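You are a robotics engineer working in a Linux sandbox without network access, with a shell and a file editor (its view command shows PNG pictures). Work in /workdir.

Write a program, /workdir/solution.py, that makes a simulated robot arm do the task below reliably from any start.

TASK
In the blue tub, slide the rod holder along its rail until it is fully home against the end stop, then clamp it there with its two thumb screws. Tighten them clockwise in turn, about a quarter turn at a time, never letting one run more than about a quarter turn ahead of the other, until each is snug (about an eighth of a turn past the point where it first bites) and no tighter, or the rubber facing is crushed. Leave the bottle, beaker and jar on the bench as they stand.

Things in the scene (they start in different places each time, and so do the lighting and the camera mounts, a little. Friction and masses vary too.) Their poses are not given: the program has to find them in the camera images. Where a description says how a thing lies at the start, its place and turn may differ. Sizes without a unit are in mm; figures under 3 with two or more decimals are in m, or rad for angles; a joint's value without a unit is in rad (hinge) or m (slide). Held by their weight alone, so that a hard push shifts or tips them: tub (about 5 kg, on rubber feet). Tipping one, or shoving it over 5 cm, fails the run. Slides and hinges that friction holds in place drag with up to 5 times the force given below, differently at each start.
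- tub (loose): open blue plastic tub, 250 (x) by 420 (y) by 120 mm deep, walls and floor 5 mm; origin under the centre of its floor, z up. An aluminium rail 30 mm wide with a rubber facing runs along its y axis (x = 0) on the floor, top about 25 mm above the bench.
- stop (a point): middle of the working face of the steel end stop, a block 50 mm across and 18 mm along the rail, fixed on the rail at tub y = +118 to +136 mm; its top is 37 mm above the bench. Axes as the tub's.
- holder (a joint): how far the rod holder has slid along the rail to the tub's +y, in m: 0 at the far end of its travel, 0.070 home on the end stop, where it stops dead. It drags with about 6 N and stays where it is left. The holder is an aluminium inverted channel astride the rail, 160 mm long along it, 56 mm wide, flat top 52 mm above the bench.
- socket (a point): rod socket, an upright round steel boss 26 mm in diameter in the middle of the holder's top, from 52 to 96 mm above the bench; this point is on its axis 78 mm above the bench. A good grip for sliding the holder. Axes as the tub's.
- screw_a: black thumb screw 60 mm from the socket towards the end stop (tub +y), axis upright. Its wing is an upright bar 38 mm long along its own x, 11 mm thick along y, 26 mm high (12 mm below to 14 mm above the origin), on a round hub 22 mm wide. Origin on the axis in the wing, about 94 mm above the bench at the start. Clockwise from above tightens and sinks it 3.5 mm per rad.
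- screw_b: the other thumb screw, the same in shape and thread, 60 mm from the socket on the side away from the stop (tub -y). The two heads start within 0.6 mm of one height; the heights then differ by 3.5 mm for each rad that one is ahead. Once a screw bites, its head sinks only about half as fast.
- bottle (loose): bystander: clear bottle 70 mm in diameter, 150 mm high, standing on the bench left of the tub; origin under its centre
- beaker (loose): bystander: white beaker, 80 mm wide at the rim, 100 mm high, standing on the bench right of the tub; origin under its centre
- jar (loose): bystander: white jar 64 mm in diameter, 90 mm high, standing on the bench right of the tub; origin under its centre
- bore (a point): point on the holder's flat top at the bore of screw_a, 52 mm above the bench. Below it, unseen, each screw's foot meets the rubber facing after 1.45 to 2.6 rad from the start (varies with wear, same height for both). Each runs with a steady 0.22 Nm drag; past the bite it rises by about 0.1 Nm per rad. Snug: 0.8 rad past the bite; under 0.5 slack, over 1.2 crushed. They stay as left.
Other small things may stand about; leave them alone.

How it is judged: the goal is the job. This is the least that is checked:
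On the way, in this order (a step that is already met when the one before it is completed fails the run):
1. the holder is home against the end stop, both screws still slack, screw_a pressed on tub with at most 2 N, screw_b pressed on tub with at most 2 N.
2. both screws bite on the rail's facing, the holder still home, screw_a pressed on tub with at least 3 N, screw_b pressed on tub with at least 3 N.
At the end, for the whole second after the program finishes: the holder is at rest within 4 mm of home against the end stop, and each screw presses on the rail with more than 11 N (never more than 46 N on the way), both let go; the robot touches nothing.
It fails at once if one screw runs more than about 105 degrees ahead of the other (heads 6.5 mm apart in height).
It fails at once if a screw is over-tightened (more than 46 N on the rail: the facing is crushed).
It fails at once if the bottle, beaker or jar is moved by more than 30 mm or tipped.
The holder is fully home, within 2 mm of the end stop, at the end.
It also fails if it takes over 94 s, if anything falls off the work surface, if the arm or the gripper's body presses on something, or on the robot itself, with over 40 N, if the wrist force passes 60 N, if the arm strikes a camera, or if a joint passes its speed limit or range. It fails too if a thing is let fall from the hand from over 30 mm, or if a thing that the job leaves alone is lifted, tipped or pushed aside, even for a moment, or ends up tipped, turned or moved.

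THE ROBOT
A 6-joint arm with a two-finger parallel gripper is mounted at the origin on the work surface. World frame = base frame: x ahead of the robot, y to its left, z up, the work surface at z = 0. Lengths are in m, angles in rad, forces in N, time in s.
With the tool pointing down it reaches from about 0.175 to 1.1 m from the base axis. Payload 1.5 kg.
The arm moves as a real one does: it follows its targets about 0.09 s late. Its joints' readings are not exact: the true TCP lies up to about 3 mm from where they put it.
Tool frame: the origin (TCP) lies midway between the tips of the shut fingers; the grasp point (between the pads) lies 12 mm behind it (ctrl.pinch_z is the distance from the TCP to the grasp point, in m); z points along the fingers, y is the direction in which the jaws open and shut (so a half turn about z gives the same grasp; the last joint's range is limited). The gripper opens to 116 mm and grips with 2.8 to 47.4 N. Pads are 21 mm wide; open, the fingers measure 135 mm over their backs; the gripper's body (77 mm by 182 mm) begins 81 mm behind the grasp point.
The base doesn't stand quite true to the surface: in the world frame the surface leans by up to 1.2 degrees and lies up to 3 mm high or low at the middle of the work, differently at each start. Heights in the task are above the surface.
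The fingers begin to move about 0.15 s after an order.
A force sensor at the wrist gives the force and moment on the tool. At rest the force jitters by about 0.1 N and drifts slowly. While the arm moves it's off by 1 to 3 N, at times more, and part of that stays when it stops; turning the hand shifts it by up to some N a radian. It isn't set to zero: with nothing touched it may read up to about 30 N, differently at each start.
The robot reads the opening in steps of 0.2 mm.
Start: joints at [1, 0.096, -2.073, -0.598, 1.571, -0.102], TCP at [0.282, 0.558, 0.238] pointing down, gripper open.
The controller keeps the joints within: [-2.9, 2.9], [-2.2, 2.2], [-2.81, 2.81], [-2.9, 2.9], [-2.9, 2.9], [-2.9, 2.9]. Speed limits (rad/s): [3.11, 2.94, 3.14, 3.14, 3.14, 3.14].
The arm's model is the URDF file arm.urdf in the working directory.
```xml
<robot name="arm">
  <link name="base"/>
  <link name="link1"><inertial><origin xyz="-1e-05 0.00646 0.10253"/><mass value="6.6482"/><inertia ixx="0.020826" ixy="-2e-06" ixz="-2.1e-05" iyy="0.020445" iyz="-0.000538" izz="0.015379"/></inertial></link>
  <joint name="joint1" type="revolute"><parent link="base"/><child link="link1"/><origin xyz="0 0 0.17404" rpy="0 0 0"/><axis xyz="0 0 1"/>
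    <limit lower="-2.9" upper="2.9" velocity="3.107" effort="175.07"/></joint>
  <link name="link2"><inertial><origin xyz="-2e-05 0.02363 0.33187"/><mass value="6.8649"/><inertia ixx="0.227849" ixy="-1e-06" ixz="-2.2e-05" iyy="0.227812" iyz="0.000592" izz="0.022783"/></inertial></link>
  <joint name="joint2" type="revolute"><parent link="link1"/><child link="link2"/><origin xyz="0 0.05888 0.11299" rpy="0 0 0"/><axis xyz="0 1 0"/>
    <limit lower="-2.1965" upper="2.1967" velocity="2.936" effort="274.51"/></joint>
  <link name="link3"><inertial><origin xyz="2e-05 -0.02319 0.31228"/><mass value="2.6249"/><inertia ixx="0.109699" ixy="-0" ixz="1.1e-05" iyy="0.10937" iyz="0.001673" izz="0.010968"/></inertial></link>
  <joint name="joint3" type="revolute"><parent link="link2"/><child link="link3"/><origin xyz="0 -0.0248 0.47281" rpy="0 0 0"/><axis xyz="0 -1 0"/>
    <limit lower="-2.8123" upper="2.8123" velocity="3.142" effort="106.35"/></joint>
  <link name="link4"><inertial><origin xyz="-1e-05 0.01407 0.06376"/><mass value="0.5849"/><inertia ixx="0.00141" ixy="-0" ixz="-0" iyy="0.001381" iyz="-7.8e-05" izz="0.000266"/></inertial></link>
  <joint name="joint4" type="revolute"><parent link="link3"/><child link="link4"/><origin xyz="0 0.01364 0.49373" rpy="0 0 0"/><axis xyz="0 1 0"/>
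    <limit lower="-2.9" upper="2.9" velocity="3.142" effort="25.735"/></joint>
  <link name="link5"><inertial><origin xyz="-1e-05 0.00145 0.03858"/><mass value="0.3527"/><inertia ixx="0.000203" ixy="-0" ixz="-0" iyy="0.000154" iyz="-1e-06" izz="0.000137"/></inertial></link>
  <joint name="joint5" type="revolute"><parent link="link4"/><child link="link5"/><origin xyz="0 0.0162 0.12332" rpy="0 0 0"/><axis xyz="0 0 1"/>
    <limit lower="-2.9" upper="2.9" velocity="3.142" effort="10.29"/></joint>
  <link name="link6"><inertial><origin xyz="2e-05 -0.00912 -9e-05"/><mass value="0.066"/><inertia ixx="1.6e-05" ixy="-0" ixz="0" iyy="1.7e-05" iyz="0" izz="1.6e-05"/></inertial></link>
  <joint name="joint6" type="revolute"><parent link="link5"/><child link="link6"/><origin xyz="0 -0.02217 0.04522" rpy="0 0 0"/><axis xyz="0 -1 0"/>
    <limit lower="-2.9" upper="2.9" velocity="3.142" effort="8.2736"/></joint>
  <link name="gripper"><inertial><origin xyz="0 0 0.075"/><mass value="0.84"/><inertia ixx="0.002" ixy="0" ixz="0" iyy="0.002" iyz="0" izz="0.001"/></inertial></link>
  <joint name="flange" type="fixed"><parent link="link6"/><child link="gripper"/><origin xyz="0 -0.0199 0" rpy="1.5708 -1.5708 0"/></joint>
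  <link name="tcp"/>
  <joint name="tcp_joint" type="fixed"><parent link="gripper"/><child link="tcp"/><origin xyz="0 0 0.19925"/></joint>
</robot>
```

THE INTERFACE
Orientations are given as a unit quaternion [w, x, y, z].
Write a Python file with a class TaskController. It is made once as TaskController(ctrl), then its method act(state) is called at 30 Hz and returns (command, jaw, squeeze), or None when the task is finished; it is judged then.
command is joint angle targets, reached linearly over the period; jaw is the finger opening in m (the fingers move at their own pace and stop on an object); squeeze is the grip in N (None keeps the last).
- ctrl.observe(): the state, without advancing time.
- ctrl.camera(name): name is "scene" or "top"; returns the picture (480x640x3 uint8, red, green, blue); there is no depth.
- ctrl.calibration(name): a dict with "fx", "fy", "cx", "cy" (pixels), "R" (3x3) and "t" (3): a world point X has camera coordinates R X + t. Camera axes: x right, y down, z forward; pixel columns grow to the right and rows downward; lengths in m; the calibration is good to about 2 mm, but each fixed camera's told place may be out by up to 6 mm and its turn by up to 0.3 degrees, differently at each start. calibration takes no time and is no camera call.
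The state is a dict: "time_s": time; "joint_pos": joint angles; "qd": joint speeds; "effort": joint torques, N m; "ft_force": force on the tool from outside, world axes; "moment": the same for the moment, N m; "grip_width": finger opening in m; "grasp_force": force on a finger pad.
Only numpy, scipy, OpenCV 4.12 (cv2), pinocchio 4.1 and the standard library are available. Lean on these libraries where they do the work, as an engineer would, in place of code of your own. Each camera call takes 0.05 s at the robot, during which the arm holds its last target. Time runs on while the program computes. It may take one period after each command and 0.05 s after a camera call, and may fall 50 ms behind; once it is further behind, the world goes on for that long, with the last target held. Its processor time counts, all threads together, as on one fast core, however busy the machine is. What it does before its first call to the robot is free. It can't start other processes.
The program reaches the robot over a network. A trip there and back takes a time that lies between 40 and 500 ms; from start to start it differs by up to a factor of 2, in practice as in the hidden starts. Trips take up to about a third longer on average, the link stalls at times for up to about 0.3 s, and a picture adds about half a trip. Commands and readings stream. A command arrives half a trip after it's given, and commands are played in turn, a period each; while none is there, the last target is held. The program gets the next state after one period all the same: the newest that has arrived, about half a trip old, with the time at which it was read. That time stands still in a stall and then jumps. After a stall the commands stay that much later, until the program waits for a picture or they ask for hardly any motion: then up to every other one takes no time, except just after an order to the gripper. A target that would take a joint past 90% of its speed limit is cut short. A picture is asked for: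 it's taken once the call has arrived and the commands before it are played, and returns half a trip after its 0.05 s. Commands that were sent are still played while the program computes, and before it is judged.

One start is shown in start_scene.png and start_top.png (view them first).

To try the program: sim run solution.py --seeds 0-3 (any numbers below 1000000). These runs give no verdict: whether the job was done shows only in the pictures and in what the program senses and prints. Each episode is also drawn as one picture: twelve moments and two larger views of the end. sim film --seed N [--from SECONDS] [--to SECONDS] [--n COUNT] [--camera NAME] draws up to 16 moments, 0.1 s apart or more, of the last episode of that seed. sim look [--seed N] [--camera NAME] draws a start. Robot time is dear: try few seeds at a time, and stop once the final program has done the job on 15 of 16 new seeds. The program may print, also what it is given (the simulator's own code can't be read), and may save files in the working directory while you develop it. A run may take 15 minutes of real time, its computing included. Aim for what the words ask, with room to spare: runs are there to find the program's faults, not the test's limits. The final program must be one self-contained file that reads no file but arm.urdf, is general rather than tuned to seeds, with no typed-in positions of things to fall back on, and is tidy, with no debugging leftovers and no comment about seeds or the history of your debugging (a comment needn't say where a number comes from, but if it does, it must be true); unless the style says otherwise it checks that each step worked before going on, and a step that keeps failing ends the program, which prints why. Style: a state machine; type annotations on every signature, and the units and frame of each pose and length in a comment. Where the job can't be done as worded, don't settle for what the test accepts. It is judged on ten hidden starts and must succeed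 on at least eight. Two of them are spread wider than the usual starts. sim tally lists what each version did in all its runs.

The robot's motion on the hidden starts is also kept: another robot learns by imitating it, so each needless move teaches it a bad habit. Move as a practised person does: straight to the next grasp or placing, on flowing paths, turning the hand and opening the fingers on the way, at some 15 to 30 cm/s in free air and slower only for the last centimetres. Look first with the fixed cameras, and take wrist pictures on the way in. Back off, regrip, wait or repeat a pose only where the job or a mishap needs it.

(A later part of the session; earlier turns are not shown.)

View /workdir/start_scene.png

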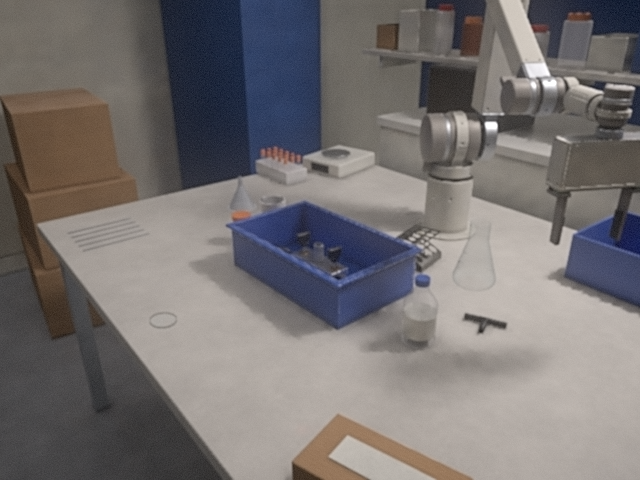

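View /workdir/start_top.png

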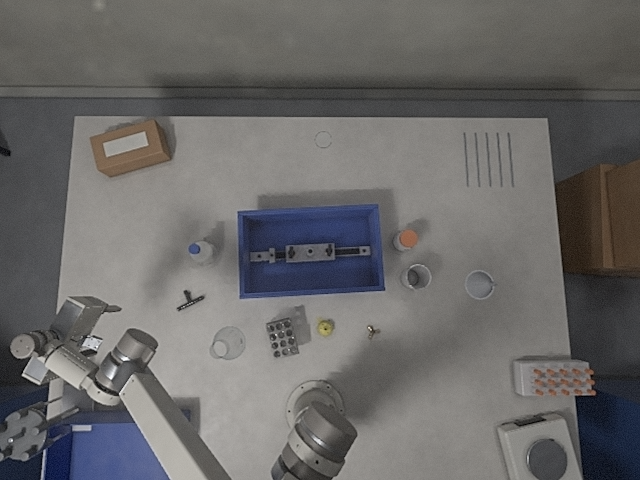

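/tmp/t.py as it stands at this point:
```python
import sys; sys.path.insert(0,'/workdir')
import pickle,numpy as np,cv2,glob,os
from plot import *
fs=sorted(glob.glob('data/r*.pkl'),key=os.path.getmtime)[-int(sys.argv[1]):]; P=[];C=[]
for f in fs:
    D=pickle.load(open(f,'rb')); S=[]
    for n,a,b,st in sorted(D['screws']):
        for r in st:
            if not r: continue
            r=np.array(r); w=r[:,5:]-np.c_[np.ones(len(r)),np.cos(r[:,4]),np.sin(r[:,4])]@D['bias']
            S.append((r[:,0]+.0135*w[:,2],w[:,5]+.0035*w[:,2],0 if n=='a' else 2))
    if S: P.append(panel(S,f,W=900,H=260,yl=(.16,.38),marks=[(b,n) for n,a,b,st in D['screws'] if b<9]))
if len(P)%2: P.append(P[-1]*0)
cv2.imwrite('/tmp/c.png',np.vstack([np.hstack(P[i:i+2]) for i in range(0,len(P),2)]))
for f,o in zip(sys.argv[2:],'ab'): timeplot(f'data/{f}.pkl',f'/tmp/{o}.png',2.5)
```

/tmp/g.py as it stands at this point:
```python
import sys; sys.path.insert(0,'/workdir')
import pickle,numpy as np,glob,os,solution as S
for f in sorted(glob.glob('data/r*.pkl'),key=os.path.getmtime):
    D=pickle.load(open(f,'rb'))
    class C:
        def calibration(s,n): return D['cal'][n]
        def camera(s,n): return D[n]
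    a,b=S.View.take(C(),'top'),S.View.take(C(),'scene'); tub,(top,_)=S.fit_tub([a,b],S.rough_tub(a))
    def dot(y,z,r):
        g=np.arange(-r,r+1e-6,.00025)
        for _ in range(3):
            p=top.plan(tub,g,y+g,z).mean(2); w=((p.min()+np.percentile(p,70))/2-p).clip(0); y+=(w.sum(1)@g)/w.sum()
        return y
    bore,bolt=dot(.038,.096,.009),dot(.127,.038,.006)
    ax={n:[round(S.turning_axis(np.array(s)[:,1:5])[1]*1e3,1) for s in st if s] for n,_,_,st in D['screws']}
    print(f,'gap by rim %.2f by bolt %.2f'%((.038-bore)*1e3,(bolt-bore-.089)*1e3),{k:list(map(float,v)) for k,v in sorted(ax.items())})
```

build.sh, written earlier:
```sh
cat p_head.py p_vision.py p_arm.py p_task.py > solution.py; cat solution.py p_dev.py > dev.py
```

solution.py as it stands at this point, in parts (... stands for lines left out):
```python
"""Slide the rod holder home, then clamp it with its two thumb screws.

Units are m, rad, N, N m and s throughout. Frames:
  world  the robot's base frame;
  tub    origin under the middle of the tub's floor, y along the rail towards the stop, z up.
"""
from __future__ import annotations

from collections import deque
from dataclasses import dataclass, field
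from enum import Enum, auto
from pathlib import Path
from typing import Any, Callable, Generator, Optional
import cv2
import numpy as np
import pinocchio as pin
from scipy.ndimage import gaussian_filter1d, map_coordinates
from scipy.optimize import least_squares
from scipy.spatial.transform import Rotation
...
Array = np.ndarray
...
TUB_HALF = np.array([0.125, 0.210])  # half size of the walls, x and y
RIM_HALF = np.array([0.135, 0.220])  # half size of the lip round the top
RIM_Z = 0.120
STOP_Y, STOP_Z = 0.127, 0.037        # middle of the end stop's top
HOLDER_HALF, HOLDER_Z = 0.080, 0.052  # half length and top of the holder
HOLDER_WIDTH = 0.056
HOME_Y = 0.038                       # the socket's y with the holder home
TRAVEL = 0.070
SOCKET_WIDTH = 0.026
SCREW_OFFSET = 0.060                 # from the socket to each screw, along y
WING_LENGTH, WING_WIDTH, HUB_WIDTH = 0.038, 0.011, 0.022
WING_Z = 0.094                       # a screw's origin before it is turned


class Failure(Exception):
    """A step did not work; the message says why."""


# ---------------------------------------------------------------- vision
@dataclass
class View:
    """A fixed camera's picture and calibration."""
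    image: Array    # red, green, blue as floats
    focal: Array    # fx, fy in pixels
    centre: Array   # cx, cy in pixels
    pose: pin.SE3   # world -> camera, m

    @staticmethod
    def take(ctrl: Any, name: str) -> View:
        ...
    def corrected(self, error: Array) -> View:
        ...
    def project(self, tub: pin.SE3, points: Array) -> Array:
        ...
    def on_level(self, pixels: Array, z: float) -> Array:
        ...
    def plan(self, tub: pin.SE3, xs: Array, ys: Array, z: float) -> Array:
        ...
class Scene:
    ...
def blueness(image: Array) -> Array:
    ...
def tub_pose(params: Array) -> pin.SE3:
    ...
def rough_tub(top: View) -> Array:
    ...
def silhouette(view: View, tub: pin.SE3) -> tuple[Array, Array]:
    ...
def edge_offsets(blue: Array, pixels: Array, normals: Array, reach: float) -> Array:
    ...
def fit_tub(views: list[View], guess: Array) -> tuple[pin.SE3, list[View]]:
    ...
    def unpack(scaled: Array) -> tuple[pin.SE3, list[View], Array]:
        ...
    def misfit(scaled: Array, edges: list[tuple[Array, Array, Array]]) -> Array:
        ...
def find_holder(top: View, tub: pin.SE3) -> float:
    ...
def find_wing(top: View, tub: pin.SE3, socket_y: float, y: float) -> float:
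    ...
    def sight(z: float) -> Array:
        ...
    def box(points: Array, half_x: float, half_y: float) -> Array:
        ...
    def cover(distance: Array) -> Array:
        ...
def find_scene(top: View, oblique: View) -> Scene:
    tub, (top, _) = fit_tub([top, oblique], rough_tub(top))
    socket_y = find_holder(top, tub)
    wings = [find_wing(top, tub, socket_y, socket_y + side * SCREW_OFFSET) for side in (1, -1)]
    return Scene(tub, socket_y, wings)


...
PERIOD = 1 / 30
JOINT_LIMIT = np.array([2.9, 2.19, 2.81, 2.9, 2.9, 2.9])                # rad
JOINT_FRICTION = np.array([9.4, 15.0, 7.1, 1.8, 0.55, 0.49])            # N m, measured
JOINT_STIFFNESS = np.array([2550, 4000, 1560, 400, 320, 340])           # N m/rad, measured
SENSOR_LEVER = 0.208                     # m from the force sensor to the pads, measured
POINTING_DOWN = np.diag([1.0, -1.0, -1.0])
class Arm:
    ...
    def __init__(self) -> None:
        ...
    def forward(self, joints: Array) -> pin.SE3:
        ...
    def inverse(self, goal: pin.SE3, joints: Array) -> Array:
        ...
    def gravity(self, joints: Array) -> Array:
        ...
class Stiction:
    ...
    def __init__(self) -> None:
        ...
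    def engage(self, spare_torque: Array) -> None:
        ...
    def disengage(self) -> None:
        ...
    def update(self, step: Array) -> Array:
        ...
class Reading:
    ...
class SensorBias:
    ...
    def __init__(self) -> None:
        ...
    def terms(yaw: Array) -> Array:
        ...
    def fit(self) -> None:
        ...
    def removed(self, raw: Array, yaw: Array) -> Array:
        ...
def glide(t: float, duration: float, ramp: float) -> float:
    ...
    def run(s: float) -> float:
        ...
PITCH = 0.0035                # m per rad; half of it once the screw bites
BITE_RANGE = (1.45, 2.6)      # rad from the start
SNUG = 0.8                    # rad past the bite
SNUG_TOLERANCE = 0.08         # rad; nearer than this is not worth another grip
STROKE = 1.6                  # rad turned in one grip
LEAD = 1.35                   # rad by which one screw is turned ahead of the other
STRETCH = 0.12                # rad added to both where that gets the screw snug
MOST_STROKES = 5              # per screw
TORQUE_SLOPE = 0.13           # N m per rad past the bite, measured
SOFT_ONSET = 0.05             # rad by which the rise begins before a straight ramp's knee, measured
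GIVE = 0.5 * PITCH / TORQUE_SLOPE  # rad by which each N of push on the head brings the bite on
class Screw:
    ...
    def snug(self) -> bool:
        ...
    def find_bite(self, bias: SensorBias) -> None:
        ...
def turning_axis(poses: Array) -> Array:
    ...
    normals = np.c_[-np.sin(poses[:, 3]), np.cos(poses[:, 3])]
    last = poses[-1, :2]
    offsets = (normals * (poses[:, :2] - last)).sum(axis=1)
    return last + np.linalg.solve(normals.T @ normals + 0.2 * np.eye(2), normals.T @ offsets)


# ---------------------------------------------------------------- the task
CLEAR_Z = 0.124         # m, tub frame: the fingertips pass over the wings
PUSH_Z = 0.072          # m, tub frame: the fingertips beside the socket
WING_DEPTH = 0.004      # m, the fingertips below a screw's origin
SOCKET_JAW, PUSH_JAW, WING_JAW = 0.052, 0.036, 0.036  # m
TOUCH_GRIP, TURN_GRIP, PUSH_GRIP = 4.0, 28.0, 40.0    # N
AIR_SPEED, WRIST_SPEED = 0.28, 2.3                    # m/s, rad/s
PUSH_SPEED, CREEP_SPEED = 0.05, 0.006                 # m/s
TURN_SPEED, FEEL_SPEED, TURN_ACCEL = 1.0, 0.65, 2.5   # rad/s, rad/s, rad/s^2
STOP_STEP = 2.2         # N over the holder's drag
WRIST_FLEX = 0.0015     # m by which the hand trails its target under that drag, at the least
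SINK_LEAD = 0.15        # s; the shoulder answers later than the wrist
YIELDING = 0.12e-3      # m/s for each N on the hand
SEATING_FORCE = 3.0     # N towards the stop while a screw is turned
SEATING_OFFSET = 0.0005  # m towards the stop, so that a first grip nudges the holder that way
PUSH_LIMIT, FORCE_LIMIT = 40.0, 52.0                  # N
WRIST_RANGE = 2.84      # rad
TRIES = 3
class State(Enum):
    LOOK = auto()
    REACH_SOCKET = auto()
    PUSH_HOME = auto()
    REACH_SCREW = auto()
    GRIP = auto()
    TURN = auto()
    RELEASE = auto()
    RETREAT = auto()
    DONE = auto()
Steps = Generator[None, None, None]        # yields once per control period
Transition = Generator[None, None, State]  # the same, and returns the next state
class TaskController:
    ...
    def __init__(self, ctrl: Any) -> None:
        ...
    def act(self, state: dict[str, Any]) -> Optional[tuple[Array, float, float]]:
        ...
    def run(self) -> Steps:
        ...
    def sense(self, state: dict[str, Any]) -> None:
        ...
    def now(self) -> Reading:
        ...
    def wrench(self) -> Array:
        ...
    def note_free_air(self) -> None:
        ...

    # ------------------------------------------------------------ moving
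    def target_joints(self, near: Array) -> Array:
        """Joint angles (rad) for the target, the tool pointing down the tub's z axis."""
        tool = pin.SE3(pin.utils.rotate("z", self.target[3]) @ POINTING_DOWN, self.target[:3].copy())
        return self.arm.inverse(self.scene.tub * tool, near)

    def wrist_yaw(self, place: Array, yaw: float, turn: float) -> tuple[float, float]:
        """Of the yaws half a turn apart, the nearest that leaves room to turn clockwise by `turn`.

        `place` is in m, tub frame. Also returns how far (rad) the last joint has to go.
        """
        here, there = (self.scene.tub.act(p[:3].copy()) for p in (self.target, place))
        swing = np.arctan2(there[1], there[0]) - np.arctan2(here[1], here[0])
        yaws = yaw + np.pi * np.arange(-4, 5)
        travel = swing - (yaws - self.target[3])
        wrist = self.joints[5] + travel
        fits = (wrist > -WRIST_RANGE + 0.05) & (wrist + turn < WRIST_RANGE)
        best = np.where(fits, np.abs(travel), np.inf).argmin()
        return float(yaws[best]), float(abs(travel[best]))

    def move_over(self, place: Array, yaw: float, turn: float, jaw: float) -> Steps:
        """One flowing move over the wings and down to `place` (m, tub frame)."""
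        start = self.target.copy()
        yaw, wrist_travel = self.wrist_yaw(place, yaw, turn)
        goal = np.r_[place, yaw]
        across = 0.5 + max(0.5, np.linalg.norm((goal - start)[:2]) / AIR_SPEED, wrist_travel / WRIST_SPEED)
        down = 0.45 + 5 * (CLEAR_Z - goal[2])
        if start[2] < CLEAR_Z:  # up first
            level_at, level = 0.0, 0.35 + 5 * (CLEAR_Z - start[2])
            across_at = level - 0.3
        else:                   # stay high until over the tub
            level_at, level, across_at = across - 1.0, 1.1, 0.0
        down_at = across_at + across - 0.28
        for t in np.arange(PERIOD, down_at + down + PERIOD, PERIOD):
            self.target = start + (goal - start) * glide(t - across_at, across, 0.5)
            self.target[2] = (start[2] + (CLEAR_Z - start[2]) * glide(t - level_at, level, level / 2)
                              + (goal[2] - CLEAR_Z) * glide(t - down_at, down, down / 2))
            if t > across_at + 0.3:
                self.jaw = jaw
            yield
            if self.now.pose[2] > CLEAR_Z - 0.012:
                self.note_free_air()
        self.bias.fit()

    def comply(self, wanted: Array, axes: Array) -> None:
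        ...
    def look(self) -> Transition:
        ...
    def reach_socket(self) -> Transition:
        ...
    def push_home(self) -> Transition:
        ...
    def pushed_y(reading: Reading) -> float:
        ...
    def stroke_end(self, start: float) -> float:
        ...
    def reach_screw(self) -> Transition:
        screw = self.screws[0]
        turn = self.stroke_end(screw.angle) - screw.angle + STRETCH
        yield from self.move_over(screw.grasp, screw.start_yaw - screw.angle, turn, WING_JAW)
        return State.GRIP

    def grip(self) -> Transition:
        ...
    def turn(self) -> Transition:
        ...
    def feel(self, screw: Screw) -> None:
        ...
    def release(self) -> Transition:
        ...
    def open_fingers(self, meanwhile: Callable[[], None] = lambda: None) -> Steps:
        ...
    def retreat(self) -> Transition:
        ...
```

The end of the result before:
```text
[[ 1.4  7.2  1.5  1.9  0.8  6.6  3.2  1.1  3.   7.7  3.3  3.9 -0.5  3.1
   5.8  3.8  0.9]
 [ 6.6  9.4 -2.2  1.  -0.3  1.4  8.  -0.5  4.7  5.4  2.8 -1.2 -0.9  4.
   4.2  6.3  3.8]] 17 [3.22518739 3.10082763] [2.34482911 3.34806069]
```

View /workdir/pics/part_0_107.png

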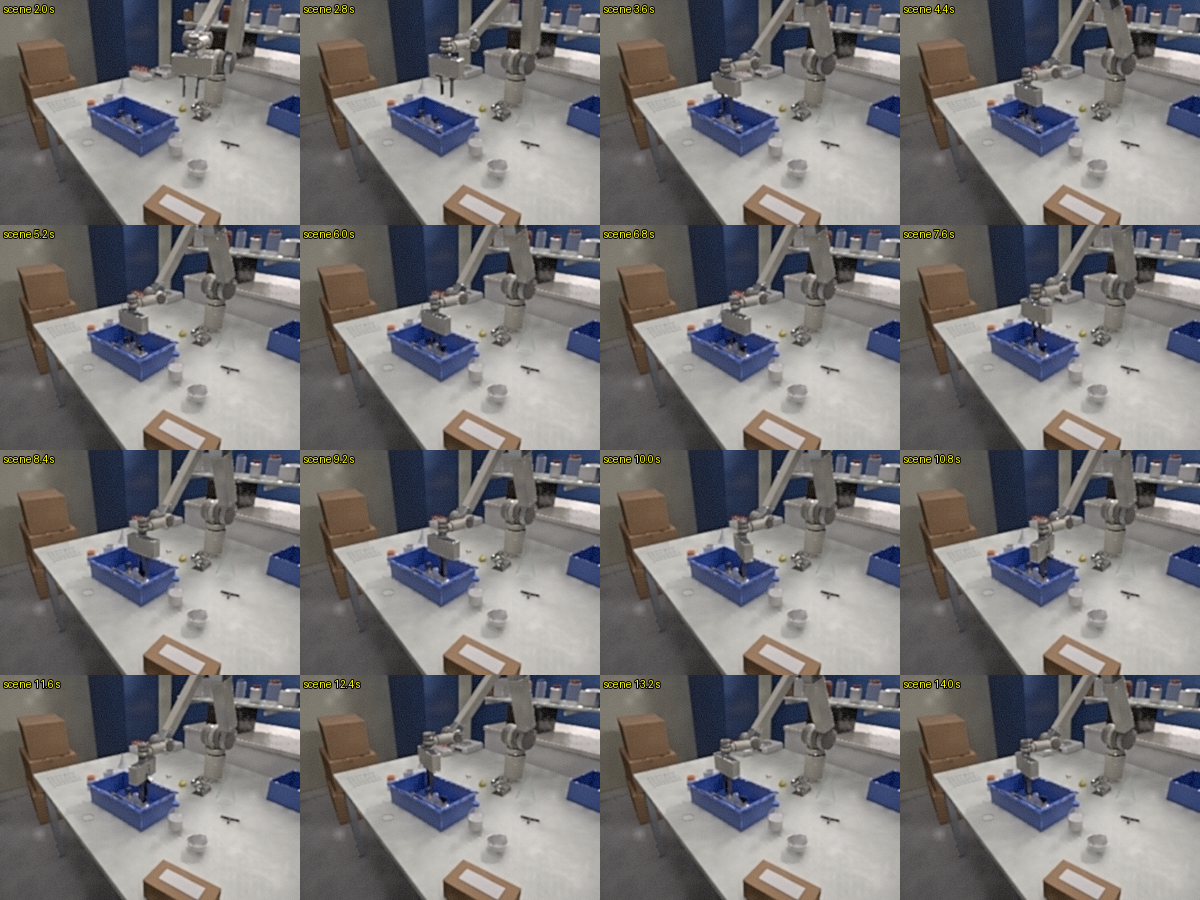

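```bash
cd /workdir; python - <<'E'
def sub(f,*pairs):
    s=open(f).read()
    for a,b in pairs:
        assert s.count(a)==1,a
        s=s.replace(a,b)
    open(f,'w').write(s)
sub('p_vision.py',
("# ---------------------------------------------------------------- vision\n","""# ---------------------------------------------------------------- vision
HAND_EYE = np.array([0.003, 0.0025, 0.0])  # m, world: mean offset of what is touched from what is seen


"""),
("    return Scene(tub, socket_y, wings)","    return Scene(pin.SE3(tub.rotation, tub.translation + HAND_EYE), socket_y, wings)"))
sub('p_task.py',
("        turn = self.stroke_end(screw.angle) - screw.angle + STRETCH\n",
"""        # Leave room for a whole stroke until the bite has been felt over a good stretch.
        known = screw.angle > screw.bite + SNUG / 2
        turn = STRETCH + (self.stroke_end(screw.angle) - screw.angle if known else STROKE)
"""),
("""CLEAR_Z = 0.124         # m, tub frame: the fingertips pass over the wings
PUSH_Z = 0.072          # m, tub frame: the fingertips beside the socket
WING_DEPTH = 0.004      # m, the fingertips below a screw's origin
""","""CLEAR_Z = 0.124          # m, tub frame: the fingertips pass over the wings
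PUSH_Z = 0.072           # m, tub frame: the fingertips beside the socket
WING_DEPTH = 0.004       # m, the fingertips below a screw's origin
"""),
("2.2         #","2.2          #"),("0.0015     #","0.0015      #"),("0.15        #","0.15         #"),("0.12e-3      #","0.12e-3       #"),("3.0     #","3.0      #"),("2.84      #","2.84       #"),
("yaw(self, place: Array, yaw: float, turn: float) -> tuple[float, float]:\n        \"\"\"Of the yaws half a turn apart, the nearest that leaves room to turn clockwise by `turn`.\n\n        `place` is in m, tub frame.","yaw(self, place: Array, yaw: float, turn: float) -> tuple[float, float]:\n        \"\"\"Of the yaws half a turn apart, the nearest that leaves room to turn clockwise by `turn`.\n\n        `place` (m) and the yaws (rad) are in the tub frame."),
('"""One flowing move over the wings and down to `place` (m, tub frame)."""','"""One flowing move over the wings and down to `place` (m) and `yaw` (rad), tub frame.\n\n        Rise, crossing and descent overlap; their starts and durations below are in s.\n        """'),
)
sub('p_head.py',("""Units are m,""","""The two fixed cameras find the tub, the holder and the wings. One finger pushes the holder
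to the stop. The screws are then turned in turn, and the rise in the wrist's torque tells
where each one bites.

Units are m,"""))
E
sh build.sh; sed -n '/^# -* the screws/,$p' solution.py; awk 'length>110' solution.py
```

```bash
cd /workdir; mv data/r*.pkl old/; sim run dev.py --seeds 200-207 | grep -v drawn; python /tmp/t.py 8; python /tmp/g.py
```

View /tmp/c.png

```text
# ---------------------------------------------------------------- the screws
PITCH = 0.0035                # m per rad; half of it once the screw bites
BITE_RANGE = (1.45, 2.6)      # rad from the start
SNUG = 0.8                    # rad past the bite
SNUG_TOLERANCE = 0.08         # rad; nearer than this is not worth another grip
STROKE = 1.6                  # rad turned in one grip
LEAD = 1.35                   # rad by which one screw is turned ahead of the other
STRETCH = 0.12                # rad added to both where that gets the screw snug
MOST_STROKES = 5              # per screw
TORQUE_SLOPE = 0.13           # N m per rad past the bite, measured
SOFT_ONSET = 0.05             # rad by which the rise begins before a straight ramp's knee, measured
GIVE = 0.5 * PITCH / TORQUE_SLOPE  # rad by which each N of push on the head brings the bite on


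@dataclass
class Screw:
    """A thumb screw and what has been felt of it."""
    name: str
    grasp: Array               # the TCP's place for a grip on the wing, m, tub frame
    home_y: float              # its axis with the holder home, m, tub frame
    start_yaw: float           # the wing's yaw before any turning, rad, tub frame
    angle: float = 0.0         # rad turned clockwise
    bite: float = np.inf       # the angle at which it bit
    # Per stroke, one row per reading: angle (rad), Reading.pose, Reading.raw.
    strokes: list[list[Array]] = field(default_factory=list)

    @property
    def snug(self) -> bool:
        return self.angle > self.bite + SNUG - SNUG_TOLERANCE - 0.07  # the estimate shifts a little to the last

    def find_bite(self, bias: SensorBias) -> None:
        """Fit a level drag with a knee and a ramp to the torque felt so far."""
        knees = np.arange(BITE_RANGE[0] - 0.2, BITE_RANGE[1] + 1.2, 0.02)
        slopes = TORQUE_SLOPE * np.array([0.7, 0.85, 1.0, 1.15, 1.3])[:, None]
        cost = ((slopes / TORQUE_SLOPE - 1) / 0.15) ** 2
        levels = []
        for rows in map(np.array, filter(None, self.strokes)):
            wrench = bias.removed(rows[:, 5:], rows[:, 4])
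            torque = wrench[:, 5] + PITCH * wrench[:, 2]  # a push on the head helps to turn it
            past = (rows[:, 0] + GIVE * wrench[:, 2] - knees[:, None]).clip(0)
            drag = torque - slopes[..., None] * past
            cost = cost + len(rows) * drag.var(axis=2) / 0.012 ** 2
            levels.append(drag.mean(axis=2))
        cost = cost + len(levels) * np.var(levels, axis=0) / 0.008 ** 2  # each grip reads a little off
        best = cost.min(axis=0)
        self.bite = float(knees[best.argmin()]) - SOFT_ONSET if best[-1] - best.min() > 10 else np.inf


def turning_axis(poses: Array) -> Array:
    """The x, y (m, tub frame) common to the mid-planes of the jaws in the given hand poses."""
    normals = np.c_[-np.sin(poses[:, 3]), np.cos(poses[:, 3])]
    last = poses[-1, :2]
    offsets = (normals * (poses[:, :2] - last)).sum(axis=1)
    return last + np.linalg.solve(normals.T @ normals + 0.2 * np.eye(2), normals.T @ offsets)


# ---------------------------------------------------------------- the task
CLEAR_Z = 0.124          # m, tub frame: the fingertips pass over the wings
PUSH_Z = 0.072           # m, tub frame: the fingertips beside the socket
WING_DEPTH = 0.004       # m, the fingertips below a screw's origin
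SOCKET_JAW, PUSH_JAW, WING_JAW = 0.052, 0.036, 0.036  # m
TOUCH_GRIP, TURN_GRIP, PUSH_GRIP = 4.0, 28.0, 40.0    # N
AIR_SPEED, WRIST_SPEED = 0.28, 2.3                    # m/s, rad/s
PUSH_SPEED, CREEP_SPEED = 0.05, 0.006                 # m/s
TURN_SPEED, FEEL_SPEED, TURN_ACCEL = 1.0, 0.65, 2.5   # rad/s, rad/s, rad/s^2
STOP_STEP = 2.2          # N over the holder's drag
WRIST_FLEX = 0.0015      # m by which the hand trails its target under that drag, at the least
SINK_LEAD = 0.15         # s; the shoulder answers later than the wrist
YIELDING = 0.12e-3       # m/s for each N on the hand
SEATING_FORCE = 3.0      # N towards the stop while a screw is turned
SEATING_OFFSET = 0.0005  # m towards the stop, so that a first grip nudges the holder that way
PUSH_LIMIT, FORCE_LIMIT = 40.0, 52.0                  # N
WRIST_RANGE = 2.84       # rad
TRIES = 3


class State(Enum):
    LOOK = auto()
    REACH_SOCKET = auto()
    PUSH_HOME = auto()
    REACH_SCREW = auto()
    GRIP = auto()
    TURN = auto()
    RELEASE = auto()
    RETREAT = auto()
    DONE = auto()


Steps = Generator[None, None, None]        # yields once per control period
Transition = Generator[None, None, State]  # the same, and returns the next state


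class TaskController:
    """State machine. Each state sets the hand's target, the jaw and the squeeze, period by period."""

    def __init__(self, ctrl: Any) -> None:
        self.ctrl = ctrl
        self.arm = Arm()
        self.stiction = Stiction()
        self.bias = SensorBias()
        self.state = State.LOOK
        self.machine = self.run()
        self.scene: Optional[Scene] = None
        self.screws: list[Screw] = []     # the one whose turn it is comes first
        self.readings: deque[Reading] = deque(maxlen=3)
        self.fresh = False                # whether this period brought a new reading
        self.target = np.zeros(4)         # hand pose as in Reading.pose: m and rad, tub frame
        self.joints = np.zeros(6)         # rad, for the target
        self.jaw, self.squeeze = SOCKET_JAW, PUSH_GRIP
        self.misses = 0

    def act(self, state: dict[str, Any]) -> Optional[tuple[Array, float, float]]:
        try:
            if self.scene is not None:
                self.sense(state)
            next(self.machine)
            before, self.joints = self.joints, self.target_joints(self.joints)
        except StopIteration:
            return None
        except Failure as failure:
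            print(f"stopped in {self.state.name}: {failure}")
            return None
        return self.joints + self.stiction.update(self.joints - before), self.jaw, self.squeeze

    def run(self) -> Steps:
        handlers: dict[State, Callable[[], Transition]] = {
            State.LOOK: self.look, State.REACH_SOCKET: self.reach_socket,
            State.PUSH_HOME: self.push_home, State.REACH_SCREW: self.reach_screw,
            State.GRIP: self.grip, State.TURN: self.turn,
            State.RELEASE: self.release, State.RETREAT: self.retreat}
        while self.state is not State.DONE:
            self.state = yield from handlers[self.state]()

    # ------------------------------------------------------------ sensing
    def sense(self, state: dict[str, Any]) -> None:
        self.fresh = not self.readings or state["time_s"] > self.now.time
        if not self.fresh:
            return
        tub, joints = self.scene.tub, np.asarray(state["joint_pos"])
        tool = tub.actInv(self.arm.forward(joints))
        yaw = np.arctan2(tool.rotation[1, 0], tool.rotation[0, 0])
        yaw += 2 * np.pi * round((self.target[3] - yaw) / (2 * np.pi))
        moment = state["moment"] @ tub.rotation
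        raw = np.r_[state["ft_force"] @ tub.rotation, moment[:2], -moment @ tool.rotation[:, 2]]
        self.readings.append(Reading(state["time_s"], np.r_[tool.translation, yaw], raw,
                                     state["effort"] - self.arm.gravity(joints),
                                     state["grip_width"], state["grasp_force"]))
        if self.bias.weights.any() and np.linalg.norm(self.wrench[:3]) > FORCE_LIMIT:
            raise Failure("too much force on the hand")

    @property
    def now(self) -> Reading:
        return self.readings[-1]

    @property
    def wrench(self) -> Array:
        """Force (N) and moment (N m) on the hand from outside, tub axes."""
        return self.bias.removed(self.now.raw, self.now.pose[3])

    def note_free_air(self) -> None:
        if self.fresh:
            self.bias.free.append(self.now)

    # ------------------------------------------------------------ moving
    def target_joints(self, near: Array) -> Array:
        """Joint angles (rad) for the target, the tool pointing down the tub's z axis."""
        tool = pin.SE3(pin.utils.rotate("z", self.target[3]) @ POINTING_DOWN, self.target[:3].copy())
        return self.arm.inverse(self.scene.tub * tool, near)

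    def wrist_yaw(self, place: Array, yaw: float, turn: float) -> tuple[float, float]:
        """Of the yaws half a turn apart, the nearest that leaves room to turn clockwise by `turn`.

        `place` (m) and the yaws (rad) are in the tub frame. Also returns how far (rad) the last joint has to go.
        """
        here, there = (self.scene.tub.act(p[:3].copy()) for p in (self.target, place))
        swing = np.arctan2(there[1], there[0]) - np.arctan2(here[1], here[0])
        yaws = yaw + np.pi * np.arange(-4, 5)
        travel = swing - (yaws - self.target[3])
        wrist = self.joints[5] + travel
        fits = (wrist > -WRIST_RANGE + 0.05) & (wrist + turn < WRIST_RANGE)
        best = np.where(fits, np.abs(travel), np.inf).argmin()
        return float(yaws[best]), float(abs(travel[best]))

    def move_over(self, place: Array, yaw: float, turn: float, jaw: float) -> Steps:
        """One flowing move over the wings and down to `place` (m) and `yaw` (rad), tub frame.

        Rise, crossing and descent overlap; their starts and durations below are in s.
        """
        start = self.target.copy()
        yaw, wrist_travel = self.wrist_yaw(place, yaw, turn)
        goal = np.r_[place, yaw]
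        across = 0.5 + max(0.5, np.linalg.norm((goal - start)[:2]) / AIR_SPEED, wrist_travel / WRIST_SPEED)
        down = 0.45 + 5 * (CLEAR_Z - goal[2])
        if start[2] < CLEAR_Z:  # up first
            level_at, level = 0.0, 0.35 + 5 * (CLEAR_Z - start[2])
            across_at = level - 0.3
        else:                   # stay high until over the tub
            level_at, level, across_at = across - 1.0, 1.1, 0.0
        down_at = across_at + across - 0.28
        for t in np.arange(PERIOD, down_at + down + PERIOD, PERIOD):
            self.target = start + (goal - start) * glide(t - across_at, across, 0.5)
            self.target[2] = (start[2] + (CLEAR_Z - start[2]) * glide(t - level_at, level, level / 2)
                              + (goal[2] - CLEAR_Z) * glide(t - down_at, down, down / 2))
            if t > across_at + 0.3:
                self.jaw = jaw
            yield
            if self.now.pose[2] > CLEAR_Z - 0.012:
                self.note_free_air()
        self.bias.fit()

    def comply(self, wanted: Array, axes: Array) -> None:
        """Give way along the chosen tub axes, towards the `wanted` force on the hand (N)."""
        if self.fresh:
            self.target[:3] += YIELDING * PERIOD * axes * (self.wrench[:3] - wanted)

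    # ------------------------------------------------------------ states
    def look(self) -> Transition:
        for tries_left in reversed(range(TRIES)):
            try:
                self.scene = find_scene(View.take(self.ctrl, "top"), View.take(self.ctrl, "scene"))
                break
            except Failure:
                if not tries_left:
                    raise
        state = self.ctrl.observe()
        self.sense(state)
        self.target = self.now.pose.copy()
        self.joints = self.target_joints(np.array(state["joint_pos"]))
        # The hand starts upright in the world and takes on the bench's lean as this offset fades.
        self.stiction.offset = state["joint_pos"] - self.joints
        yield
        return State.REACH_SOCKET

    def reach_socket(self) -> Transition:
        """Come down with one finger behind the socket and one before it."""
        yield from self.move_over(np.array([0, self.scene.socket_y, PUSH_Z]), 0.0, 0.3, SOCKET_JAW)
        return State.PUSH_HOME

    def push_home(self) -> Transition:
        """Push the socket with the rear finger until the force steps up at the stop.

        The tub slips at not much more than the holder's drag, so a small step has to do.
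        The touch also tells where the socket is, more exactly than the cameras do.
        """
        gap = HOME_Y - self.scene.socket_y
        first_y, speed = self.target[1], 0.0
        # Bounds on the socket's y at home (m, tub frame); the first touch narrows them.
        earliest, latest = HOME_Y - 0.008, HOME_Y + 0.012
        last_free = self.now
        pushes: list[float] = []  # N
        xs: list[float] = []      # the socket's x as felt, m, tub frame
        while True:
            # The jaws narrow as the hand sets off, which keeps the front finger clear of screw a.
            self.jaw = max(PUSH_JAW, SOCKET_JAW - 2 * (self.target[1] - first_y))
            to_go = earliest + WRIST_FLEX - (self.target[1] - (self.jaw - SOCKET_WIDTH) / 2)
            speed = min(speed + 0.15 * PERIOD, np.clip(5 * to_go, CREEP_SPEED, PUSH_SPEED))
            if self.fresh or speed > CREEP_SPEED:
                self.target[1] += speed * PERIOD
            yield
            if not self.fresh:
                continue
            # In motion the moments give the level force with less noise than the force readings.
            side, push = -self.wrench[[4, 3]] / SENSOR_LEVER
            y = self.pushed_y(self.now)
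            if y > latest + 0.008:
                raise Failure("the holder did not come up against the stop")
            if push > PUSH_LIMIT:
                raise Failure("the holder jams on the rail")
            if push < 2.5:
                last_free = self.now
                continue
            if not pushes:
                earliest, latest = self.pushed_y(last_free) + gap, y + gap
                self.stiction.engage(last_free.spare_torque)
            self.comply(np.zeros(3), np.array([1, 0, 1]))
            pushes.append(push)
            xs.append(self.now.pose[0] - (self.wrench[5] - side * self.now.width / 2) / push)
            drag = np.percentile(pushes, 25)
            if y > earliest - 0.0015 and push > drag + (STOP_STEP if y < latest + 0.003 else STOP_STEP / 4):
                break
        # Ease off the socket before rising.
        start, back = self.target[1], self.target[1] - self.now.pose[1] + 0.002
        for t in np.arange(1, 9) * PERIOD:
            self.target[1] = start - back * glide(t, 8 * PERIOD, 4 * PERIOD)
            yield
            y = max(y, self.pushed_y(self.now))
        self.stiction.disengage()
        print(f"holder home after {1000 * gap:.0f} mm against a drag of {drag:.0f} N")
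        for name, home_y, yaw in zip("ab", (y + SCREW_OFFSET, y - SCREW_OFFSET), self.scene.wing_angles):
            grasp = np.array([np.median(xs), home_y + SEATING_OFFSET, WING_Z - WING_DEPTH])
            self.screws.append(Screw(name, grasp, home_y, yaw))
        return State.REACH_SCREW

    @staticmethod
    def pushed_y(reading: Reading) -> float:
        """The socket's y (m, tub frame) if the rear finger is against it."""
        return reading.pose[1] - (reading.width - SOCKET_WIDTH) / 2

    def stroke_end(self, start: float) -> float:
        """The angle (rad) to which the screw in turn may go in a grip taken at angle `start`."""
        screw, other = self.screws
        snug, most = screw.bite + SNUG, min(start + STROKE, other.angle + LEAD)
        return min(snug, most + STRETCH) if snug - SNUG_TOLERANCE < most + STRETCH else most

    def reach_screw(self) -> Transition:
        screw = self.screws[0]
        # Leave room for a whole stroke until the bite has been felt over a good stretch.
        known = screw.angle > screw.bite + SNUG / 2
        turn = STRETCH + (self.stroke_end(screw.angle) - screw.angle if known else STROKE)
        yield from self.move_over(screw.grasp, screw.start_yaw - screw.angle, turn, WING_JAW)
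        return State.GRIP

    def grip(self) -> Transition:
        """Close lightly on the wing, then firm up while the hand centres itself."""
        screw = self.screws[0]
        self.jaw, self.squeeze = 0.0, TOUCH_GRIP
        last_free = self.now
        for _ in range(round(2 / PERIOD)):
            yield
            if self.now.grip > 1 or self.now.width < WING_WIDTH + 0.002:
                break
            if self.now.width > HUB_WIDTH:
                self.note_free_air()
                last_free = self.now
        self.bias.fit()
        self.stiction.engage(last_free.spare_torque)
        for _ in range(round(1.5 / PERIOD)):
            self.squeeze = min(TURN_GRIP, self.squeeze + 4)
            self.comply(np.array([0, -SEATING_FORCE, 0]), np.ones(3))
            yield
            if self.now.grip > 0.4 * TURN_GRIP and abs(self.now.width - WING_WIDTH) < 0.002:
                self.squeeze, self.misses = TURN_GRIP, 0
                return State.TURN
        self.misses += 1
        if self.misses >= TRIES:
            raise Failure(f"cannot grip the wing of screw {screw.name}")
        screw.grasp[2] += 0.005 if self.now.width > WING_WIDTH else -0.005  # on the hub, or above the wing
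        yield from self.open_fingers()
        return State.REACH_SCREW

    def turn(self) -> Transition:
        """Turn clockwise by a stroke or until snug, sinking with the screw."""
        screw = self.screws[0]
        screw.strokes.append([])
        start, speed = screw.angle, 0.0
        for _ in range(round(8 / PERIOD)):
            to_go = min(self.stroke_end(start) - screw.angle, WRIST_RANGE + 0.02 - self.joints[5])
            if to_go < 0.002:
                return State.RELEASE
            if to_go < 0.12:  # at rest the servos would press on to the offset targets
                self.stiction.disengage()
            # The target never runs far beyond what has been felt.
            room = max(0.0, min(to_go, 0.55 - (self.now.pose[3] - self.target[3])))
            cruise = TURN_SPEED if screw.angle < BITE_RANGE[0] else FEEL_SPEED
            before = speed
            speed = min(speed + TURN_ACCEL * PERIOD, cruise, np.sqrt(2 * TURN_ACCEL * room), room / PERIOD)
            pitch = PITCH if screw.angle < screw.bite else PITCH / 2
            screw.angle += speed * PERIOD
            self.target[3] -= speed * PERIOD
            self.target[2] -= pitch * (speed * PERIOD + SINK_LEAD * (speed - before))
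            self.comply(np.array([0, -SEATING_FORCE, 0]), np.ones(3))
            yield
            if abs(self.now.width - WING_WIDTH) > 0.003:
                raise Failure(f"the wing of screw {screw.name} slipped in the grip")
            self.feel(screw)
        raise Failure(f"screw {screw.name} does not turn")

    def feel(self, screw: Screw) -> None:
        """Keep the newest reading if the wing is being driven, and look for the bite."""
        turning = self.readings[0].pose[3] - self.now.pose[3] > 0.2 * (self.now.time - self.readings[0].time)
        if self.fresh and turning and self.now.grip > 0.8 * TURN_GRIP and self.wrench[5] > 0.1:
            angle = screw.angle - (self.now.pose[3] - self.target[3])
            screw.strokes[-1].append(np.r_[angle, self.now.pose, self.now.raw])
            if angle > BITE_RANGE[0]:
                screw.find_bite(self.bias)

    def release(self) -> Transition:
        """Let go as the turn runs out, check the stroke and choose the next one."""
        screw, other = self.screws
        yield from self.open_fingers(lambda: self.feel(screw))
        if abs(self.now.pose[3] - self.target[3]) > 0.1:
            raise Failure(f"the hand did not finish turning screw {screw.name}")
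        if screw.strokes[-1]:
            x, y = turning_axis(np.array(screw.strokes[-1])[:, 1:5])
            if y < screw.home_y - 0.0025:
                raise Failure("the holder has slid back from the stop")
            screw.grasp = np.array([x, max(y, screw.home_y), self.now.pose[2]])
            if not other.strokes:
                other.grasp[0] = x
        bitten = f"bit at {screw.bite:.2f} rad" if np.isfinite(screw.bite) else "slack"
        print(f"screw {screw.name}: turned to {screw.angle:.2f} rad, {bitten}")
        if min(screw.angle - 0.3, screw.bite) > BITE_RANGE[1] + 0.3:
            raise Failure(f"screw {screw.name} does not bite")
        if not screw.snug and len(screw.strokes) >= MOST_STROKES:
            raise Failure(f"screw {screw.name} does not get snug")
        if screw.snug and other.snug:
            return State.RETREAT
        if not other.snug:
            self.screws.reverse()
        return State.REACH_SCREW

    def open_fingers(self, meanwhile: Callable[[], None] = lambda: None) -> Steps:
        self.jaw = WING_JAW
        self.stiction.disengage()
        for _ in range(round(2 / PERIOD)):
            yield
            meanwhile()
            if self.now.grip < 1:
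                return
        raise Failure("the fingers do not open")

    def retreat(self) -> Transition:
        start = self.target[2]
        for t in np.arange(1, 25) * PERIOD:
            self.target[2] = start + (CLEAR_Z + 0.04 - start) * glide(t, 24 * PERIOD, 12 * PERIOD)
            yield
        print("done: the holder is home and both screws are snug")
        return State.DONE
            edges.append((points, normals, pixels + normals * edge_offsets(blue, pixels, normals, reach)[:, None]))
        return self.angle > self.bite + SNUG - SNUG_TOLERANCE - 0.07  # the estimate shifts a little to the last
        `place` (m) and the yaws (rad) are in the tub frame. Also returns how far (rad) the last joint has to go.
```

```text
seed 200: ran (31.97 s, 0.15 s of it while the program computed)
  peaks (forces smoothed over 0.04 s; joint_speed as a share of its limit): {'wrist_N': 18.81, 'joint_speed': 0.74}
  printed:
    holder home after 63 mm against a drag of 12 N
    screw a: turned to 1.35 rad, slack
    screw b: turned to 1.60 rad, slack
    screw a: turned to 3.02 rad, bit at 2.24 rad
    screw b: turned to 2.90 rad, bit at 2.10 rad
    done: the holder is home and both screws are snug
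    Fz -11.0 7.0 Fy back 3.3 rail peak 28.0
    END 27.6083 grasp-home [('b', 4.1, 0.0), ('a', 3.6, 0.0)]
    r50765 CHECK gap mm 0.25 tub moved [ 0.1 -0.3 -0.1] wing err [0.07, 0.06] past [0.8, 0.78]
seed 201: ran (36.49 s, 0.12 s of it while the program computed)
  peaks (forces smoothed over 0.04 s; joint_speed as a share of its limit): {'wrist_N': 20.48, 'joint_speed': 0.73}
  printed:
    holder home after 66 mm against a drag of 10 N
    screw a: turned to 1.35 rad, slack
    screw b: turned to 1.60 rad, slack
    screw a: turned to 2.95 rad, bit at 2.44 rad
    screw b: turned to 3.14 rad, bit at 2.34 rad
    screw a: turned to 3.22 rad, bit at 2.42 rad
    done: the holder is home and both screws are snug
    Fz -13.0 14.0 Fy back 1.5 rail peak 33.0
    END 32.05 grasp-home [('a', 0.4, 0.2), ('b', 0.8, 0.0)]
    r49487 CHECK gap mm 0.5 tub moved [-0.   0.1 -0. ] wing err [0.04, 0.07] past [0.8, 0.8]
seed 202: ran (33.22 s, 0.11 s of it while the program computed)
  peaks (forces smoothed over 0.04 s; joint_speed as a share of its limit): {'wrist_N': 18.35, 'joint_speed': 0.73}
  printed:
    holder home after 63 mm against a drag of 12 N
    screw a: turned to 1.35 rad, slack
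    screw b: turned to 1.60 rad, slack
    screw a: turned to 3.06 rad, bit at 2.26 rad
    screw b: turned to 2.88 rad, bit at 2.08 rad
    done: the holder is home and both screws are snug
    Fz -14.0 14.0 Fy back 0.5 rail peak 30.0
    END 28.875 grasp-home [('b', -1.2, 0.0), ('a', -1.2, 0.1)]
    r58630 CHECK gap mm 0.25 tub moved [-0.4  0.8 -0.2] wing err [0.04, 0.05] past [0.8, 0.8]
seed 203: ran (37.97 s, 0.11 s of it while the program computed)
  peaks (forces smoothed over 0.04 s; joint_speed as a share of its limit): {'wrist_N': 22.58, 'joint_speed': 0.73}
  printed:
    holder home after 47 mm against a drag of 12 N
    screw a: turned to 1.35 rad, slack
    screw b: turned to 1.60 rad, slack
    screw a: turned to 2.95 rad, bit at 2.66 rad
    screw b: turned to 3.32 rad, bit at 2.54 rad
    screw a: turned to 3.44 rad, bit at 2.66 rad
    done: the holder is home and both screws are snug
    Fz -19.0 8.0 Fy back 2.3 rail peak 30.0
    END 33.5167 grasp-home [('a', -1.3, 0.1), ('b', -0.7, 0.0)]
    r50794 CHECK gap mm -0.0 tub moved [-0.2 -0.3 -0.1] wing err [0.09, 0.09] past [0.78, 0.78]
seed 204: ran (36.39 s, 0.11 s of it while the program computed)
  peaks (forces smoothed over 0.04 s; joint_speed as a share of its limit): {'wrist_N': 21.73, 'joint_speed': 0.73}
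  printed:
    holder home after 45 mm against a drag of 12 N
    screw a: turned to 1.35 rad, slack
    screw b: turned to 1.60 rad, slack
    screw a: turned to 2.95 rad, bit at 2.50 rad
    screw b: turned to 3.32 rad, bit at 2.54 rad
    screw a: turned to 3.26 rad, bit at 2.46 rad
    done: the holder is home and both screws are snug
    Fz -19.0 3.0 Fy back 2.1 rail peak 30.0
    END 32.0167 grasp-home [('a', -1.5, 0.0), ('b', -0.7, 0.0)]
    r57499 CHECK gap mm 0.5 tub moved [-0.1 -0.1  0.1] wing err [0.21, 0.11] past [0.8, 0.78]
seed 205: ran (37.01 s, 0.12 s of it while the program computed)
  peaks (forces smoothed over 0.04 s; joint_speed as a share of its limit): {'wrist_N': 22.65, 'joint_speed': 0.73}
  printed:
    holder home after 50 mm against a drag of 12 N
    screw a: turned to 1.35 rad, slack
    screw b: turned to 1.60 rad, slack
    screw a: turned to 2.95 rad, bit at 2.34 rad
    screw b: turned to 3.16 rad, bit at 2.36 rad
    screw a: turned to 3.14 rad, bit at 2.34 rad
    done: the holder is home and both screws are snug
    Fz -22.0 3.0 Fy back 3.2 rail peak 36.0
    END 32.5167 grasp-home [('a', -0.4, 0.0), ('b', 0.4, 0.0)]
    r56413 CHECK gap mm 0.75 tub moved [-0.1 -0.3  0. ] wing err [0.05, 0.09] past [0.8, 0.8]
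seed 206: ran (32.62 s, 0.14 s of it while the program computed)
  peaks (forces smoothed over 0.04 s; joint_speed as a share of its limit): {'wrist_N': 19.86, 'joint_speed': 0.73}
  printed:
    holder home after 33 mm against a drag of 12 N
    screw a: turned to 1.35 rad, slack
    screw b: turned to 1.60 rad, slack
    screw a: turned to 2.88 rad, bit at 2.12 rad
    screw b: turned to 2.88 rad, bit at 2.08 rad
    done: the holder is home and both screws are snug
    Fz -15.0 2.0 Fy back 2.6 rail peak 37.0
    END 28.2083 grasp-home [('b', 3.1, 0.0), ('a', 3.1, 0.0)]
    r61085 CHECK gap mm 0.75 tub moved [0.2 0.7 0.1] wing err [-0.0, -0.05] past [0.8, 0.76]
seed 207: ran (31.91 s, 0.11 s of it while the program computed)
  peaks (forces smoothed over 0.04 s; joint_speed as a share of its limit): {'wrist_N': 21.49, 'joint_speed': 0.73}
  printed:
    holder home after 70 mm against a drag of 11 N
    screw a: turned to 1.35 rad, slack
    screw b: turned to 1.60 rad, slack
    screw a: turned to 2.70 rad, bit at 1.88 rad
    screw b: turned to 2.64 rad, bit at 1.84 rad
    done: the holder is home and both screws are snug
    Fz -11.0 14.0 Fy back 4.1 rail peak 33.0
    END 27.5333 grasp-home [('b', 7.8, 0.2), ('a', 7.4, 0.4)]
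    r41948 CHECK gap mm 0.5 tub moved [0.1 0.2 0. ] wing err [-0.01, 0.02] past [0.8, 0.82]
8 run
data/r50765.pkl gap by rim -0.21 by bolt -0.21 {'a': [102.6, 102.5], 'b': [-17.6, -17.5]}
data/r58630.pkl gap by rim 0.54 by bolt -2.05 {'a': [100.5, 100.4], 'b': [-20.0, -19.9]}
data/r49487.pkl gap by rim 0.11 by bolt -0.30 {'a': [93.6, 93.8, 93.6], 'b': [-26.7, -26.7]}
data/r50794.pkl gap by rim -0.29 by bolt 0.48 {'a': [95.8, 95.8, 95.8], 'b': [-24.4, -24.4]}
data/r41948.pkl gap by rim -0.24 by bolt 0.75 {'a': [98.3, 98.3], 'b': [-22.3, -21.9]}
data/r57499.pkl gap by rim -0.54 by bolt -0.75 {'a': [101.8, 101.9, 101.6], 'b': [-18.4, -18.5]}
data/r61085.pkl gap by rim 1.05 by bolt 0.02 {'a': [96.0, 96.0], 'b': [-24.1, -24.4]}
data/r56413.pkl gap by rim -0.22 by bolt -0.81 {'a': [97.2, 97.0, 97.0], 'b': [-23.1, -23.3]}
```

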